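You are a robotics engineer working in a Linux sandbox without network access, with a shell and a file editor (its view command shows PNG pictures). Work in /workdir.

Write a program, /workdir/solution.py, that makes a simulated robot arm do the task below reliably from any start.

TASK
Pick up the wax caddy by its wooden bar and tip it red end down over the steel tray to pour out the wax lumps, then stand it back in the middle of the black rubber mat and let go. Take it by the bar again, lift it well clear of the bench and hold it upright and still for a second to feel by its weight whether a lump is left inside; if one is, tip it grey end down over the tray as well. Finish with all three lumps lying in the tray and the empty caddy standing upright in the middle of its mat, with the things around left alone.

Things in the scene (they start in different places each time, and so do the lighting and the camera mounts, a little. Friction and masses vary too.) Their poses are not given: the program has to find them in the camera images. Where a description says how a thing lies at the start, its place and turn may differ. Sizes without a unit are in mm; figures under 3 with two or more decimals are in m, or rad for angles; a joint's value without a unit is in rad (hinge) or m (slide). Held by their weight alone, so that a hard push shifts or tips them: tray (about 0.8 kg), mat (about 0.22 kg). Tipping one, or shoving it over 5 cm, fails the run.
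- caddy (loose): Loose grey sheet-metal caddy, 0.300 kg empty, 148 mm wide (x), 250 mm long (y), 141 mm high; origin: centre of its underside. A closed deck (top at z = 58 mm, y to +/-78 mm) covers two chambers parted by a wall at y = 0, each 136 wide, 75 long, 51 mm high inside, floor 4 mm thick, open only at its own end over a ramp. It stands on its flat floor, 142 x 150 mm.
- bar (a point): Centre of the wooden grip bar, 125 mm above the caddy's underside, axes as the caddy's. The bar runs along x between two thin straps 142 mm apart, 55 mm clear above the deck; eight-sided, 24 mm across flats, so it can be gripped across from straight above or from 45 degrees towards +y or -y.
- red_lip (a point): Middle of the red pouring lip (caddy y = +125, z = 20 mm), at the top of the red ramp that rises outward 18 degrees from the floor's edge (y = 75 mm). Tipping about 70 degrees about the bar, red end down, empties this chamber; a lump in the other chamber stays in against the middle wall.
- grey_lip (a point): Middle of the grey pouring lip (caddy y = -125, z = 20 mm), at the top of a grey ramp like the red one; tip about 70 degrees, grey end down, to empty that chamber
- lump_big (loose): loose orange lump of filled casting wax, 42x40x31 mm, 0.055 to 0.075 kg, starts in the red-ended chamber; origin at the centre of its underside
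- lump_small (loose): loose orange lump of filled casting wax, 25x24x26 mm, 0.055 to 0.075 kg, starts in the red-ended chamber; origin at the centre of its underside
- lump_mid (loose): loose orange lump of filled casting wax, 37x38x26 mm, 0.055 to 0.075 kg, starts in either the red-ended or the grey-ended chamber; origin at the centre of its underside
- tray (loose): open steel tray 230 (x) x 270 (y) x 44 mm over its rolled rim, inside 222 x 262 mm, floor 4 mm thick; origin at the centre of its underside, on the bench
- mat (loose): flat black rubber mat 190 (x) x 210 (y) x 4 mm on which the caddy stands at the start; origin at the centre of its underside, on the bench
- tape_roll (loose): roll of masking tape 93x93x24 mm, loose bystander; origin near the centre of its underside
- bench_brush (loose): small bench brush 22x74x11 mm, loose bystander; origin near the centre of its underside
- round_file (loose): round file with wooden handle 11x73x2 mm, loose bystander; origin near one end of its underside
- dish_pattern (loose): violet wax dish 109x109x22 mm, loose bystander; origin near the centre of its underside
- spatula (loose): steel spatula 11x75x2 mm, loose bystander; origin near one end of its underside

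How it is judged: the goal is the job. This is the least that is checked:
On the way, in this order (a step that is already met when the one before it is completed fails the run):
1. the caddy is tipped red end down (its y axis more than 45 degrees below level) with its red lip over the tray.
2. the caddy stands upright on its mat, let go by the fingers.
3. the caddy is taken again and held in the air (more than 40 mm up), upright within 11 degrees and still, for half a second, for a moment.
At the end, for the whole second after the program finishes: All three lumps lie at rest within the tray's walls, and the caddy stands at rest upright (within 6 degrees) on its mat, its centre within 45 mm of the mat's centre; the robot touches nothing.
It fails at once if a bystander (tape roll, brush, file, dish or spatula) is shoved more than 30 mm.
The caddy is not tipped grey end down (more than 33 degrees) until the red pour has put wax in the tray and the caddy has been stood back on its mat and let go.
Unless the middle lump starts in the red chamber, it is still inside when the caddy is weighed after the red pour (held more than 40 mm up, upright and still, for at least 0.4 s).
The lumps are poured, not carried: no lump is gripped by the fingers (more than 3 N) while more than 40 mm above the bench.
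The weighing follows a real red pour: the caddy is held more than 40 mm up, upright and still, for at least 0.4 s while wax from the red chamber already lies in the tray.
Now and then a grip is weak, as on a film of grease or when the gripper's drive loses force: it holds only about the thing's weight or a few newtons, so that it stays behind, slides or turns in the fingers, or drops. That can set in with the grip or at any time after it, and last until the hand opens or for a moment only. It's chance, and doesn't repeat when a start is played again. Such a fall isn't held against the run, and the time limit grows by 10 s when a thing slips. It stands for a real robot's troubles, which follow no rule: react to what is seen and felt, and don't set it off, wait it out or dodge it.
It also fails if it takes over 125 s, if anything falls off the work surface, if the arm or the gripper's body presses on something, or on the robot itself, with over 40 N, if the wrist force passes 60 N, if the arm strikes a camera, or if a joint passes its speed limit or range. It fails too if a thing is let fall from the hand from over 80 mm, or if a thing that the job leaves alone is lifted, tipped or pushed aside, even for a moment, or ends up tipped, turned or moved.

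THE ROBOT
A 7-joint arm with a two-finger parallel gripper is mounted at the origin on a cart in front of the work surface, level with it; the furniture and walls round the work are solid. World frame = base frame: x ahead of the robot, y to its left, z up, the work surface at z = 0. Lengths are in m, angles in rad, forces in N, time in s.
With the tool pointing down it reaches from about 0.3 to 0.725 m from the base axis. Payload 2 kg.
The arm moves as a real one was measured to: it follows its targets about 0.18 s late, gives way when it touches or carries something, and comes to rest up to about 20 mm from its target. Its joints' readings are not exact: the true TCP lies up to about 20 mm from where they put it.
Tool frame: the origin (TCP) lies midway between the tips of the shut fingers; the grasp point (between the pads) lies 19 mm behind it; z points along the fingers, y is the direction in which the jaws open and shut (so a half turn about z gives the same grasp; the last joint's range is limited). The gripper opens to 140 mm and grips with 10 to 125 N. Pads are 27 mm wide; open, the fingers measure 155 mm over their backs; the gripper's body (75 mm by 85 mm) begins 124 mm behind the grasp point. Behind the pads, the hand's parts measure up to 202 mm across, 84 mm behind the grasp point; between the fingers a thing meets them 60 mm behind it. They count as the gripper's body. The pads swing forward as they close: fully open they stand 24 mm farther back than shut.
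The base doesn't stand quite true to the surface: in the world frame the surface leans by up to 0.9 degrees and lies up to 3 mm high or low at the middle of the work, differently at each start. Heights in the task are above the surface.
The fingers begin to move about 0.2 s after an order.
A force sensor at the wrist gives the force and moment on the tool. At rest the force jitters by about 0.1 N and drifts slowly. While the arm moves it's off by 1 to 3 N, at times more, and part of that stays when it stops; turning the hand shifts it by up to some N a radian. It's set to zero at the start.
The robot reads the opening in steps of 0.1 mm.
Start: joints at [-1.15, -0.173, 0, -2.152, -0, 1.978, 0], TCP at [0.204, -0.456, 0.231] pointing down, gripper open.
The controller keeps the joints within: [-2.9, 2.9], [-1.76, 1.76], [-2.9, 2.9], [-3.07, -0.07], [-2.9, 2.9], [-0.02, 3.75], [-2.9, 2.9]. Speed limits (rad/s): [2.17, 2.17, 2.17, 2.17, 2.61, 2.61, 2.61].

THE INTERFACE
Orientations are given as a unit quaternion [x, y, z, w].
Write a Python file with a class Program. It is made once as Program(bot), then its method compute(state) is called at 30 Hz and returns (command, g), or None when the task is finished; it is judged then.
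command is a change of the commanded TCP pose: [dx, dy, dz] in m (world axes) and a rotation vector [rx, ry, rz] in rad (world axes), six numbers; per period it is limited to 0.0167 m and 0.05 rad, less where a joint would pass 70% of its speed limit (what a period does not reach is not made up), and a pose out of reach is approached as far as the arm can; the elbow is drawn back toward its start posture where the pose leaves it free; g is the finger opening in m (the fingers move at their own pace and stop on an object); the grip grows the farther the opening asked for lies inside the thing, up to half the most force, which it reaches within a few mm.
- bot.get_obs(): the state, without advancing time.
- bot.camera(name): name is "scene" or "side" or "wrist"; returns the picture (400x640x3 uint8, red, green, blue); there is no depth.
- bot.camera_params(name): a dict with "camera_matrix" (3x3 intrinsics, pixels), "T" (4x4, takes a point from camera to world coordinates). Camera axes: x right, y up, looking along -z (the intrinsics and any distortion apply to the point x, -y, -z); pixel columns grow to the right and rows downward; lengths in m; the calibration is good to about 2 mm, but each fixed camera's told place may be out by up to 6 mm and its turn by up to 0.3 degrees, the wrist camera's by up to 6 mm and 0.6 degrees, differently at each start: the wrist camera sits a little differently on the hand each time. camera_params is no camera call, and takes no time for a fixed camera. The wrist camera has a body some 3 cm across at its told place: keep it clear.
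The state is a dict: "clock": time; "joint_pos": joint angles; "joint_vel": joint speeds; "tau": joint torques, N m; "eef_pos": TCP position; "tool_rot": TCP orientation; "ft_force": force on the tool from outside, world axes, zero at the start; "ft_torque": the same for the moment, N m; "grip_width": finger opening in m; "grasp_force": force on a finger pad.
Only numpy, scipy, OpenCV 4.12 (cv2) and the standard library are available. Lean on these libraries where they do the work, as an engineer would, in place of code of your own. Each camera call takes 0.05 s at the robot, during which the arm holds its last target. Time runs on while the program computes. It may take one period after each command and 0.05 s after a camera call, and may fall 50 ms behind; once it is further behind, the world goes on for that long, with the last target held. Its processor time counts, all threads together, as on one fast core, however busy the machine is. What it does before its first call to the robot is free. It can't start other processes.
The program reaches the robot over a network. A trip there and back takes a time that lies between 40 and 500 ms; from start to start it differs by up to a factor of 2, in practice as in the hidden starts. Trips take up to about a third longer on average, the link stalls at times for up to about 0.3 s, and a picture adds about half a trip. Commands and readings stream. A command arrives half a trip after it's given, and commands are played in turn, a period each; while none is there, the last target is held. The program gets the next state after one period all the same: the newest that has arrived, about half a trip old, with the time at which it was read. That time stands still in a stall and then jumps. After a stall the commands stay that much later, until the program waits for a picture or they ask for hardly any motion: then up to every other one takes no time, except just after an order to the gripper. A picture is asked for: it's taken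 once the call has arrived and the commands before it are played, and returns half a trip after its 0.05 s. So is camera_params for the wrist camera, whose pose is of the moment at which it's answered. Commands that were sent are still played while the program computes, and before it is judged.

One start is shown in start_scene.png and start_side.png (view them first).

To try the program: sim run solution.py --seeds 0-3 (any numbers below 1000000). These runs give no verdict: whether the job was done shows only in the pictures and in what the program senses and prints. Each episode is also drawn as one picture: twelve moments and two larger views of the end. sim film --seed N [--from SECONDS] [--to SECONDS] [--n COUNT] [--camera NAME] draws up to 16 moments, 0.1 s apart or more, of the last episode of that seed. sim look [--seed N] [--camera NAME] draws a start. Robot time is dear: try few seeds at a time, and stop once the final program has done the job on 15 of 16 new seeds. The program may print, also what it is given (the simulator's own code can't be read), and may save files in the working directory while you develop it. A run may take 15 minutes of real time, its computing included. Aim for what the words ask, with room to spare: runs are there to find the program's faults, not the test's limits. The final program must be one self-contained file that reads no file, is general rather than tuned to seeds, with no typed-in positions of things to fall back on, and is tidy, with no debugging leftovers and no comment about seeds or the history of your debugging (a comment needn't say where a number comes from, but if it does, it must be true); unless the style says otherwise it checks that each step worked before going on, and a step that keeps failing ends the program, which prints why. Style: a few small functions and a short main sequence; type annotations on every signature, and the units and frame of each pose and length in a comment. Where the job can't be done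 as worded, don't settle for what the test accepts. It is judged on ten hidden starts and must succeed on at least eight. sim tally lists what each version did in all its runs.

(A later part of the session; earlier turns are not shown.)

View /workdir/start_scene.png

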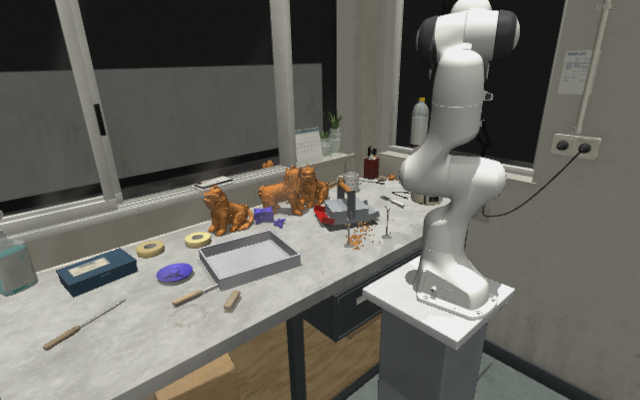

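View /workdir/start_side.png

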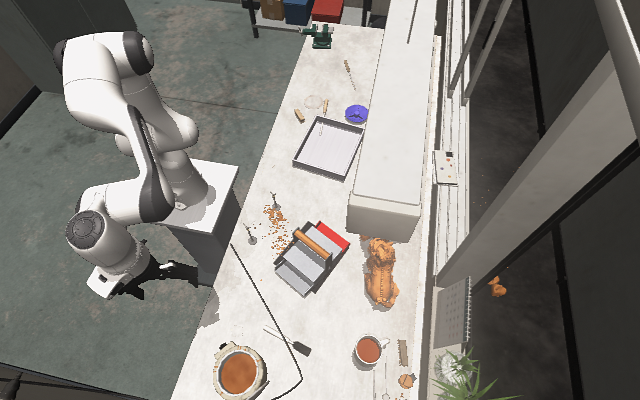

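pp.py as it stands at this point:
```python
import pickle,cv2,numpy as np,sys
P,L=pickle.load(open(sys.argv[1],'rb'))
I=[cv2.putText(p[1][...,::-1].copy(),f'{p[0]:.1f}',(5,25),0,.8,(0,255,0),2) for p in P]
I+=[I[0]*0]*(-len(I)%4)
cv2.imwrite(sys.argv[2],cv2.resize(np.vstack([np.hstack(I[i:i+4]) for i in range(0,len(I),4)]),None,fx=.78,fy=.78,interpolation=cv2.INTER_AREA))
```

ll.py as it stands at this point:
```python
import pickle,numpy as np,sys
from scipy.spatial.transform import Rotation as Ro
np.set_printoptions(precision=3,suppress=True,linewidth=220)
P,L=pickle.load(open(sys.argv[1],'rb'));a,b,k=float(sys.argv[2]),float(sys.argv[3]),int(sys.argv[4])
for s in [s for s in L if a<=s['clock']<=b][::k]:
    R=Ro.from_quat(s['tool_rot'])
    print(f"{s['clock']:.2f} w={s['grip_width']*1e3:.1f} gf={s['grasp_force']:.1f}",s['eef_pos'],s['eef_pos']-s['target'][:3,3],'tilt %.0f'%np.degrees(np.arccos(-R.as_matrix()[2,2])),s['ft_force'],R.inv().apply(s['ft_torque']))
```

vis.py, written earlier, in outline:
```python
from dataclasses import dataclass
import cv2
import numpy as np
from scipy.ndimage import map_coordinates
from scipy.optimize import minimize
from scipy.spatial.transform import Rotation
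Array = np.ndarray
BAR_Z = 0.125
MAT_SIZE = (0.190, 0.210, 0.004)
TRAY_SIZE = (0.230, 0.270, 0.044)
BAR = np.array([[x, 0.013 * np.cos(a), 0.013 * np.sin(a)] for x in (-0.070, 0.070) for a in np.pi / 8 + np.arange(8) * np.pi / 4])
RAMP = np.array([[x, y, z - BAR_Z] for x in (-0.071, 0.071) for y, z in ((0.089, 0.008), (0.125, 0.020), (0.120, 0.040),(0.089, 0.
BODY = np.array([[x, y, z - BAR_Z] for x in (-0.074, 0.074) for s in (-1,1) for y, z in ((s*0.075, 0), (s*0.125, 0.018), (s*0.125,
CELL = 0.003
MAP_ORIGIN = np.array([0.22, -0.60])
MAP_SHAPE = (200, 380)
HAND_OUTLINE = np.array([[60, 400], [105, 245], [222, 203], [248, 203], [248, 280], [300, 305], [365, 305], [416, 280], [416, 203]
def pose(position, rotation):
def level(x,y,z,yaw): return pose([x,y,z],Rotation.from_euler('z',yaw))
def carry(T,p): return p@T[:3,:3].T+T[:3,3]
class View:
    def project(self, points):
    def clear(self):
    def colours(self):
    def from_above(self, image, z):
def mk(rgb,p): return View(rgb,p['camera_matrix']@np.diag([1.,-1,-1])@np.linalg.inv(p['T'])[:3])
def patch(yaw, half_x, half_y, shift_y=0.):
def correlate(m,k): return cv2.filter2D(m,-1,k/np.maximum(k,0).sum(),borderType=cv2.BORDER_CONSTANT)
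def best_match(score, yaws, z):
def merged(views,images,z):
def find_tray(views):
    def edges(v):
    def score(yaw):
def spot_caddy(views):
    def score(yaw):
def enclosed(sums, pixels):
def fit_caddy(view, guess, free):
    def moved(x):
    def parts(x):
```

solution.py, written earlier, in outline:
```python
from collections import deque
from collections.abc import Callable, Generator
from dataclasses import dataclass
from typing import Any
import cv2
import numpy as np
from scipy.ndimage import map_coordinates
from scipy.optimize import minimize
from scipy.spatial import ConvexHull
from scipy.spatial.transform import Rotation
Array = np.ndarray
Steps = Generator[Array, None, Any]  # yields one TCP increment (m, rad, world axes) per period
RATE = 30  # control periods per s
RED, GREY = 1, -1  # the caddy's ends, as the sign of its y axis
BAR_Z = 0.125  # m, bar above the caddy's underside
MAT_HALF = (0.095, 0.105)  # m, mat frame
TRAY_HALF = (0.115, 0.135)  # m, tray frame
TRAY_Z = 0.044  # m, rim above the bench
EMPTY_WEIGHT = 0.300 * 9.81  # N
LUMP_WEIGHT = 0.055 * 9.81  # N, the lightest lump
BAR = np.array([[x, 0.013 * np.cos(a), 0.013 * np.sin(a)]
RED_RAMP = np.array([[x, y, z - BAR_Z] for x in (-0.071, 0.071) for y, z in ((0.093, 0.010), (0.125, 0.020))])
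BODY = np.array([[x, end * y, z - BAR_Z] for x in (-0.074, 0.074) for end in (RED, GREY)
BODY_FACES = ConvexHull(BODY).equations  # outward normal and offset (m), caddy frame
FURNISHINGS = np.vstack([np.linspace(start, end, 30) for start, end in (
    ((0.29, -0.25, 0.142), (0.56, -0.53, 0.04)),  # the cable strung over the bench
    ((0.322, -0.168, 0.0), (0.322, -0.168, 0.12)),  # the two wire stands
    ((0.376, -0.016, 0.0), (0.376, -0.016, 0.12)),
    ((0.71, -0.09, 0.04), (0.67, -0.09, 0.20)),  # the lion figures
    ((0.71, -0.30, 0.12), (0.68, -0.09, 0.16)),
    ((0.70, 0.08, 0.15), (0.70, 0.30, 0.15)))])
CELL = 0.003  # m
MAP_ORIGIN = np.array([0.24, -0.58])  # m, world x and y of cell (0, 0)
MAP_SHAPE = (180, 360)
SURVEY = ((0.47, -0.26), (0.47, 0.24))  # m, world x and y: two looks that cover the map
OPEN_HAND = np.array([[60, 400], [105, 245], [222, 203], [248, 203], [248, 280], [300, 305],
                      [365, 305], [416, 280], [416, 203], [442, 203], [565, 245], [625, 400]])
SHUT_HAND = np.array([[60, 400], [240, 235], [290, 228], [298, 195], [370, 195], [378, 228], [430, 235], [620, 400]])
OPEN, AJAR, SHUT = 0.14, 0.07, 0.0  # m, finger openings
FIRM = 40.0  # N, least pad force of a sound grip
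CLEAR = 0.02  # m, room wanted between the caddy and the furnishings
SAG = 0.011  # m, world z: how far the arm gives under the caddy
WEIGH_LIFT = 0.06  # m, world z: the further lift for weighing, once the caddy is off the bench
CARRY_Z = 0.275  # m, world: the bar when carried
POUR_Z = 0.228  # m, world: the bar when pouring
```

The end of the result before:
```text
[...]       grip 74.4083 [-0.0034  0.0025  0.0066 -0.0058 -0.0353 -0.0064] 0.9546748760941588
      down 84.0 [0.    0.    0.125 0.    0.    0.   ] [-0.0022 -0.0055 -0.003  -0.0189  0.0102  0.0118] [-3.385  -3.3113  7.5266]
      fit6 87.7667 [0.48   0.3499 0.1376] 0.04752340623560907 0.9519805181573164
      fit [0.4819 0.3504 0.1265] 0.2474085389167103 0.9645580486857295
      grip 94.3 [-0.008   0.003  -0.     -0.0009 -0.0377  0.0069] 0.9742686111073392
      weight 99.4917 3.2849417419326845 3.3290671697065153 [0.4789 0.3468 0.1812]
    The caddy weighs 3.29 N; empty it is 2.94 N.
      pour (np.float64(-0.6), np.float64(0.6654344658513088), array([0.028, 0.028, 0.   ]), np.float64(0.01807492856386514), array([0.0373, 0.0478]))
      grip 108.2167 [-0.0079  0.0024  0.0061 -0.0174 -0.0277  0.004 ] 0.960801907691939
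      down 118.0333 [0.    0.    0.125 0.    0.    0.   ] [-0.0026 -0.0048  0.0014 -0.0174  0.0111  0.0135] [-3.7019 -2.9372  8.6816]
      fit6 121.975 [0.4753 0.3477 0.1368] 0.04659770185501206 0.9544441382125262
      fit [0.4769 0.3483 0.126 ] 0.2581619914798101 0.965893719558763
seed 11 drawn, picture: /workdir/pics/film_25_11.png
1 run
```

```bash
cd /workdir; python3 pp.py data/r22381_2296.pkl a.png; python3 ll.py data/r22381_2296.pkl 27.5 32 4; sim film --seed 52 --from 20 --to 31.2 --n 12 --camera scene
cat > an8.py <<'E'
import pickle,numpy as np,glob,cv2
from scipy.spatial.transform import Rotation as Ro
fs=sorted(glob.glob('data/r22*.pkl'));im=np.full((190*len(fs),1900,3),255,np.uint8)
for n,f in enumerate(fs):
    P,L=pickle.load(open(f,'rb'))
    t=np.array([s['clock'] for s in L]);F=np.array([-s['ft_force'][2] for s in L]);z=np.array([s['eef_pos'][2] for s in L]);w=np.array([s['grip_width'] for s in L])
    G=np.convolve(F-2.943*(w<.03),np.ones(15)/15,'same');y=120+190*n
    cv2.polylines(im,[np.c_[t*15,y-np.clip(G,-.7,1.1)*100].astype(np.int32)],False,(255,0,0));cv2.polylines(im,[np.c_[t*15,y+60-(z-.09)*300].astype(np.int32)],False,(0,0,255))
    cv2.line(im,(0,y),(1900,y),0);cv2.line(im,(0,y-54),(1900,y-54),(0,180,0));cv2.putText(im,f[5:],(1650,y-70),0,.6,0)
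    for tt in t[w<.03]: im[y+62:y+66,min(int(tt*15),1899)]=0
cv2.imwrite('b.png',im)
E
python3 an8.py; ls data
```

View /workdir/a.png

View /workdir/b.png

```text
28.04 w=139.9 gf=0.0 [0.674 0.219 0.269] [-0.032 -0.039  0.006] tilt 12 [-0.044  0.034  0.432] [0.378 0.06  0.016]
28.15 w=139.9 gf=0.0 [0.674 0.219 0.269] [-0.02  -0.035  0.014] tilt 12 [-0.028  0.08   0.393] [0.385 0.052 0.011]
28.30 w=139.9 gf=0.0 [0.674 0.219 0.269] [ 0.004 -0.025  0.031] tilt 12 [-0.061  0.098  0.242] [0.382 0.065 0.01 ]
28.47 w=139.9 gf=0.0 [0.674 0.219 0.269] [ 0.032 -0.014  0.051] tilt 12 [-0.177  0.089  0.278] [0.384 0.058 0.015]
28.60 w=139.9 gf=0.0 [0.674 0.219 0.269] [ 0.053 -0.005  0.066] tilt 12 [0.587 0.185 0.955] [0.39  0.11  0.018]
28.73 w=111.4 gf=0.0 [0.668 0.217 0.263] [ 0.056 -0.003  0.066] tilt 12 [1.718 0.414 1.491] [0.425 0.253 0.025]
28.85 w=82.2 gf=0.0 [0.654 0.212 0.249] [ 0.043 -0.007  0.055] tilt 13 [ 0.487 -0.142  0.66 ] [0.433 0.25  0.018]
29.00 w=70.0 gf=0.0 [0.63  0.201 0.227] [ 0.021 -0.014  0.043] tilt 15 [-0.939  0.762  0.679] [0.464 0.329 0.035]
29.12 w=70.0 gf=0.0 [0.609 0.192 0.212] [ 0.003 -0.019  0.042] tilt 17 [-0.381  0.157 -0.851] [0.465 0.338 0.028]
29.21 w=70.0 gf=0.0 [0.597 0.186 0.205] [-0.004 -0.019  0.05 ] tilt 17 [-1.615 -1.096 -0.699] [0.472 0.338 0.027]
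29.38 w=70.0 gf=0.0 [0.586 0.181 0.2  ] [-0.012 -0.02   0.059] tilt 18 [ 0.5    0.116 -0.267] [0.479 0.395 0.026]
29.53 w=70.0 gf=0.0 [0.582 0.178 0.193] [-0.014 -0.02   0.06 ] tilt 18 [-0.118 -0.157  0.572] [0.471 0.412 0.025]
29.60 w=70.0 gf=12.7 [0.581 0.176 0.189] [-0.014 -0.021  0.057] tilt 18 [ 1.313  0.725 21.952] [-0.193 -1.098 -0.196]
29.81 w=70.0 gf=9.8 [0.579 0.174 0.189] [-0.016 -0.023  0.057] tilt 16 [ 1.135  2.471 20.762] [ 0.448 -0.843 -0.115]
29.92 w=70.0 gf=12.0 [0.578 0.173 0.188] [-0.017 -0.024  0.057] tilt 16 [ 1.535  3.128 24.482] [ 0.643 -0.846 -0.11 ]
30.06 w=70.0 gf=13.2 [0.578 0.173 0.188] [-0.017 -0.024  0.057] tilt 15 [ 2.28   4.043 27.096] [ 0.77  -0.748 -0.083]
30.19 w=70.0 gf=13.3 [0.578 0.173 0.188] [-0.018 -0.024  0.057] tilt 14 [ 2.263  3.731 27.031] [ 0.823 -0.617 -0.071]
30.32 w=70.0 gf=13.4 [0.577 0.173 0.188] [-0.019 -0.026  0.061] tilt 14 [ 2.554  3.555 27.3  ] [ 0.826 -0.577 -0.064]
30.47 w=70.0 gf=13.5 [0.577 0.173 0.188] [-0.024 -0.033  0.077] tilt 14 [ 2.476  3.639 27.414] [ 0.824 -0.593 -0.068]
30.57 w=70.0 gf=13.5 [0.577 0.173 0.188] [-0.03  -0.042  0.097] tilt 14 [ 2.514  3.648 27.558] [ 0.825 -0.593 -0.069]
30.70 w=70.0 gf=13.5 [0.577 0.173 0.188] [-0.035 -0.047  0.111] tilt 14 [ 2.473  3.698 27.52 ] [ 0.817 -0.589 -0.067]
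30.84 w=70.0 gf=16.2 [0.578 0.173 0.188] [-0.035 -0.048  0.113] tilt 14 [ 1.838  2.673 33.439] [ 0.467 -1.009 -0.12 ]
picture: /workdir/pics/part_1_52.png
r20977_1302.pkl
r21001_1299.pkl
r21003_1300.pkl
r21012_1298.pkl
r21478_1823.pkl
r21480_1822.pkl
r21840_1957.pkl
r21852_1962.pkl
r21892_1960.pkl
r21893_1958.pkl
r22121_2143.pkl
r22123_2140.pkl
r22182_2145.pkl
r22211_2144.pkl
r22381_2296.pkl
r22472_2291.pkl
r22478_2298.pkl
s1099.pkl
s1100.pkl
s1101.pkl
s1102.pkl
s1131.pkl
s1134.pkl
```

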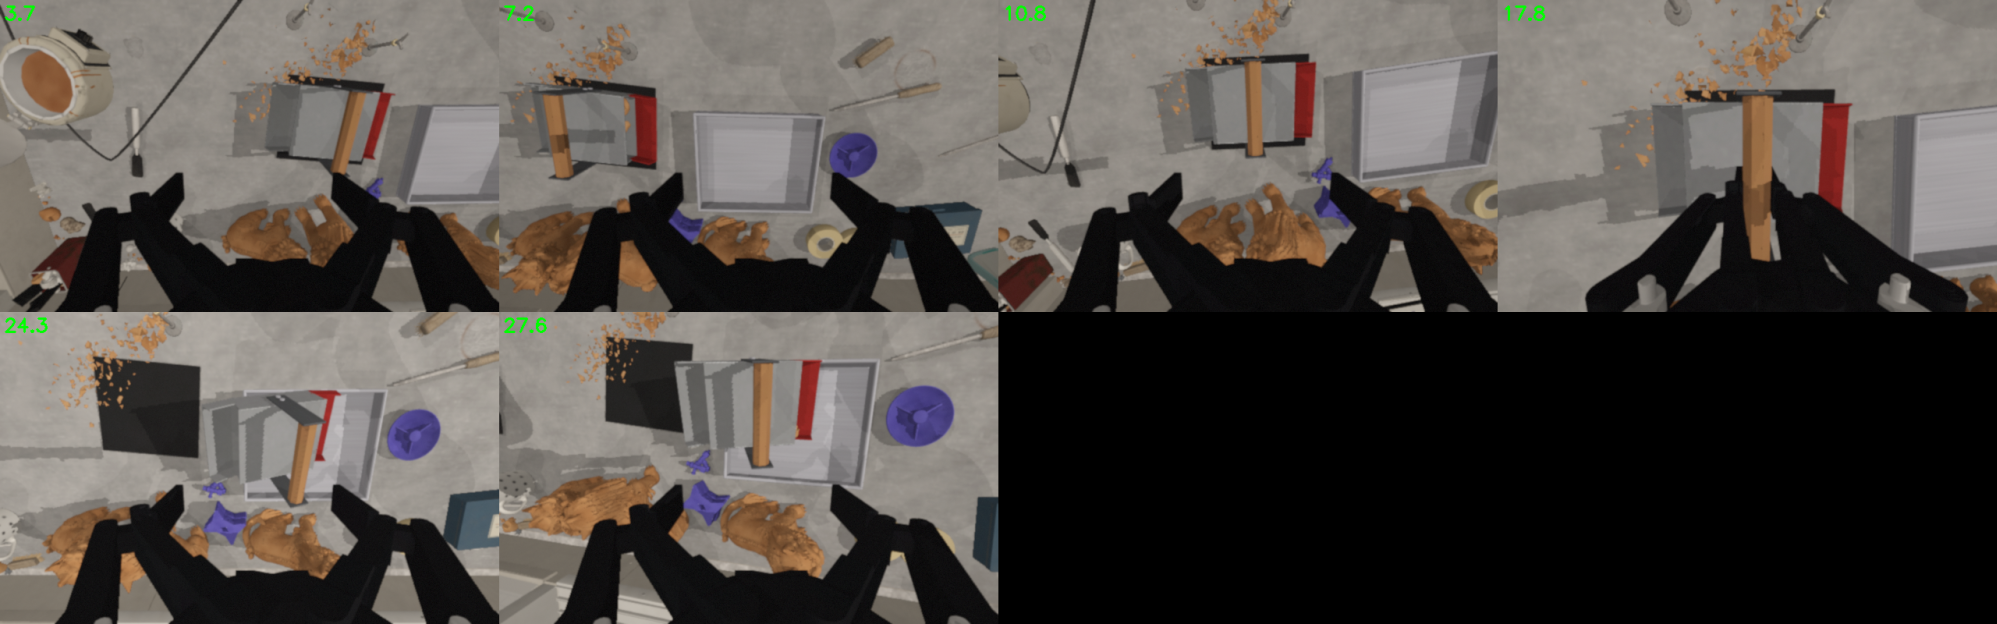

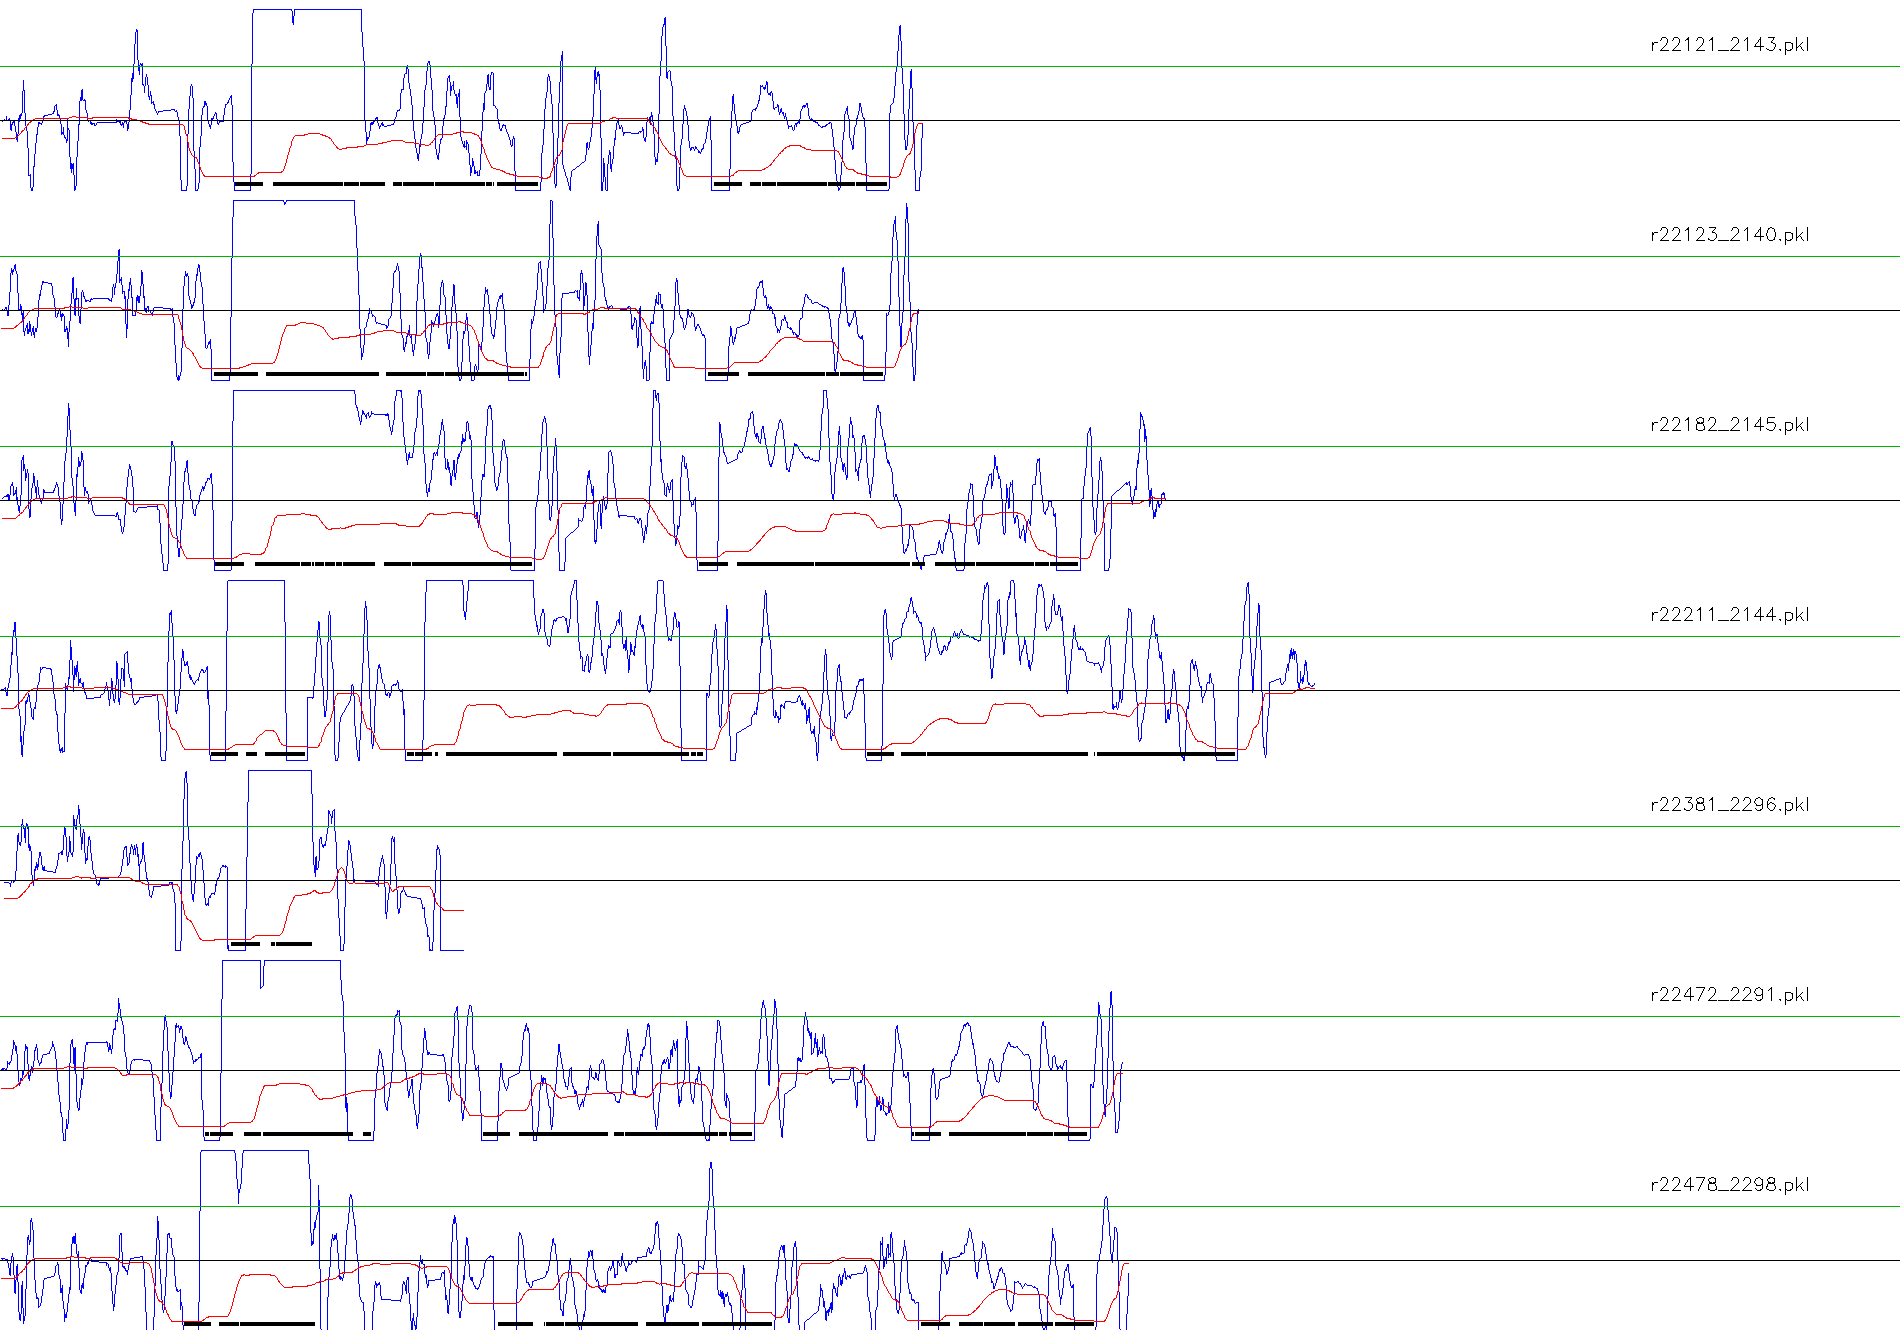

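```bash
cd /workdir; cat > an9.py <<'E'
import pickle,numpy as np,glob
for f,T,lab in (('r22123_2140',54.99,'empty'),('r22121_2143',55.13,'empty'),('r22472_2291',68.39,'empty'),('r22478_2298',69.04,'empty'),('r22182_2145',54.22,'lump'),('r22211_2144',65.16,'lump')):
    P,L=pickle.load(open(f'data/{f}.pkl','rb'))
    t=np.array([s['clock'] for s in L]);F=np.array([-s['ft_force'][2] for s in L]);w=np.array([s['grip_width'] for s in L])
    e=np.searchsorted(t,T);o=np.flatnonzero(w[:e]>.06);c=o[-1];a=o[np.flatnonzero(np.diff(o)>1)[-1]+1]
    print(lab,'tare: all %.2f last %.2f 6s %.2f'%(F[o].mean(),F[a:c].mean(),F[c-180:c].mean()),'load 5s %.2f 4s %.2f 3s %.2f'%(F[e-150:e].mean(),F[e-120:e].mean(),F[e-90:e].mean()),'-> %.2f %.2f'%(F[e-150:e].mean()-F[a:c].mean(),F[e-150:e].mean()-F[o].mean()))
E
python3 an9.py
cat > an10.py <<'E'
from solution import *
import pickle,glob
from vis import mk
x,y,z=np.mgrid[.6:.85:.005,-.4:.36:.01,.02:.3:.01];pts=np.c_[x.ravel(),y.ravel(),z.ravel()]
seen=np.zeros(len(pts));miss=np.zeros(len(pts));V=[]
for f in glob.glob('data/r2[12]*.pkl'):
    V+=[View(p[1],p[2],p[3].astype(np.float32)) for p in pickle.load(open(f,'rb'))[0] if p[3][260,330]]
ok=np.ones(len(pts),bool)
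G={}
for v in V:
    c=-np.linalg.solve(v.projection[:,:3],v.projection[:,3]);G.setdefault(tuple((c[:2]/.1).round()),[]).append(v)
G['s']=[(lambda v:View(v.rgb,v.P,np.ones((400,640),np.float32)))(mk(*pickle.load(open(f,'rb'))[0][0][1:3])) for f in glob.glob('data/s*.pkl')]
for g in G.values():
    seen=miss=0
    for v in g:
        uv=v.pixels(np.eye(4),pts).T[::-1];m=cv2.dilate((v.red_and_orange()[1]>.3).astype(np.float32),np.ones((5,5)))
        s=map_coordinates(v.clear,uv,order=0);seen=seen+s;miss=miss+s*(1-map_coordinates(m,uv,order=0))
    ok&=~((seen>=2)&(miss>.7*seen))
o=ok.reshape(x.shape)
K=(2,6,10,12,14,16,18,20);print(z[0,0,K])
for j in range(0,o.shape[1],3):
    print(round(y[0,j,0],2),[ (round(x[:,j,0][o[:,j:j+3,k].any(1).argmax()],3).item() if o[:,j:j+3,k].any() else None) for k in K])
E
python3 an10.py
```

```text
empty tare: all 0.01 last -0.02 6s -0.17 load 5s 2.93 4s 2.90 3s 2.90 -> 2.96 2.93
empty tare: all -0.05 last -0.08 6s -0.07 load 5s 3.02 4s 2.99 3s 2.94 -> 3.11 3.07
empty tare: all 0.03 last -0.03 6s -0.13 load 5s 3.08 4s 3.05 3s 3.02 -> 3.11 3.05
empty tare: all -0.21 last -0.26 6s -0.25 load 5s 2.82 4s 2.74 3s 2.68 -> 3.08 3.03
lump tare: all 0.05 last 0.05 6s 0.08 load 5s 3.49 4s 3.47 3s 3.43 -> 3.44 3.44
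lump tare: all -0.02 last -0.06 6s -0.10 load 5s 3.50 4s 3.45 3s 3.45 -> 3.57 3.52
[0.04 0.08 0.12 0.14 0.16 0.18 0.2  0.22]
-0.4 [None, None, None, None, None, None, None, None]
-0.37 [None, None, None, None, None, None, None, None]
-0.34 [0.79, 0.795, None, None, None, None, None, None]
-0.31 [0.77, 0.775, None, None, None, None, None, None]
-0.28 [0.755, 0.75, 0.815, 0.815, 0.82, None, None, None]
-0.25 [0.745, 0.74, 0.735, 0.785, 0.78, 0.785, None, None]
-0.22 [0.74, 0.725, 0.715, 0.735, 0.75, 0.75, None, None]
-0.19 [0.74, 0.72, 0.71, 0.71, 0.715, 0.72, 0.72, None]
-0.16 [0.74, 0.715, 0.695, 0.69, 0.685, 0.685, 0.68, 0.69]
-0.13 [0.745, 0.74, 0.7, 0.68, 0.675, 0.67, 0.665, 0.66]
-0.1 [0.73, 0.72, 0.705, 0.685, 0.675, 0.67, 0.665, 0.66]
-0.07 [0.715, 0.72, 0.705, 0.7, 0.705, 0.695, 0.695, 0.695]
-0.04 [0.82, 0.75, 0.745, 0.74, 0.735, 0.735, 0.665, 0.66]
-0.01 [0.81, 0.79, 0.78, 0.785, None, 0.675, 0.65, 0.65]
0.02 [0.82, 0.82, None, 0.74, 0.71, 0.7, 0.685, 0.645]
0.05 [None, None, None, 0.82, 0.735, None, None, 0.68]
0.08 [None, None, None, None, None, None, None, 0.75]
0.11 [0.775, 0.805, None, None, 0.755, None, None, None]
0.14 [0.765, 0.735, None, None, None, None, None, None]
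0.17 [0.755, 0.73, 0.735, None, None, None, None, 0.815]
0.2 [0.755, 0.735, 0.745, 0.805, 0.815, None, None, 0.8]
0.23 [0.77, 0.76, 0.765, 0.765, 0.76, 0.755, 0.815, 0.78]
0.26 [0.775, 0.78, 0.78, 0.78, 0.765, 0.755, 0.745, 0.8]
0.29 [0.835, 0.815, 0.8, 0.785, 0.79, 0.77, 0.79, None]
0.32 [None, None, 0.825, 0.83, None, None, None, None]
0.35 [None, None, None, None, None, None, None, 0.83]
```

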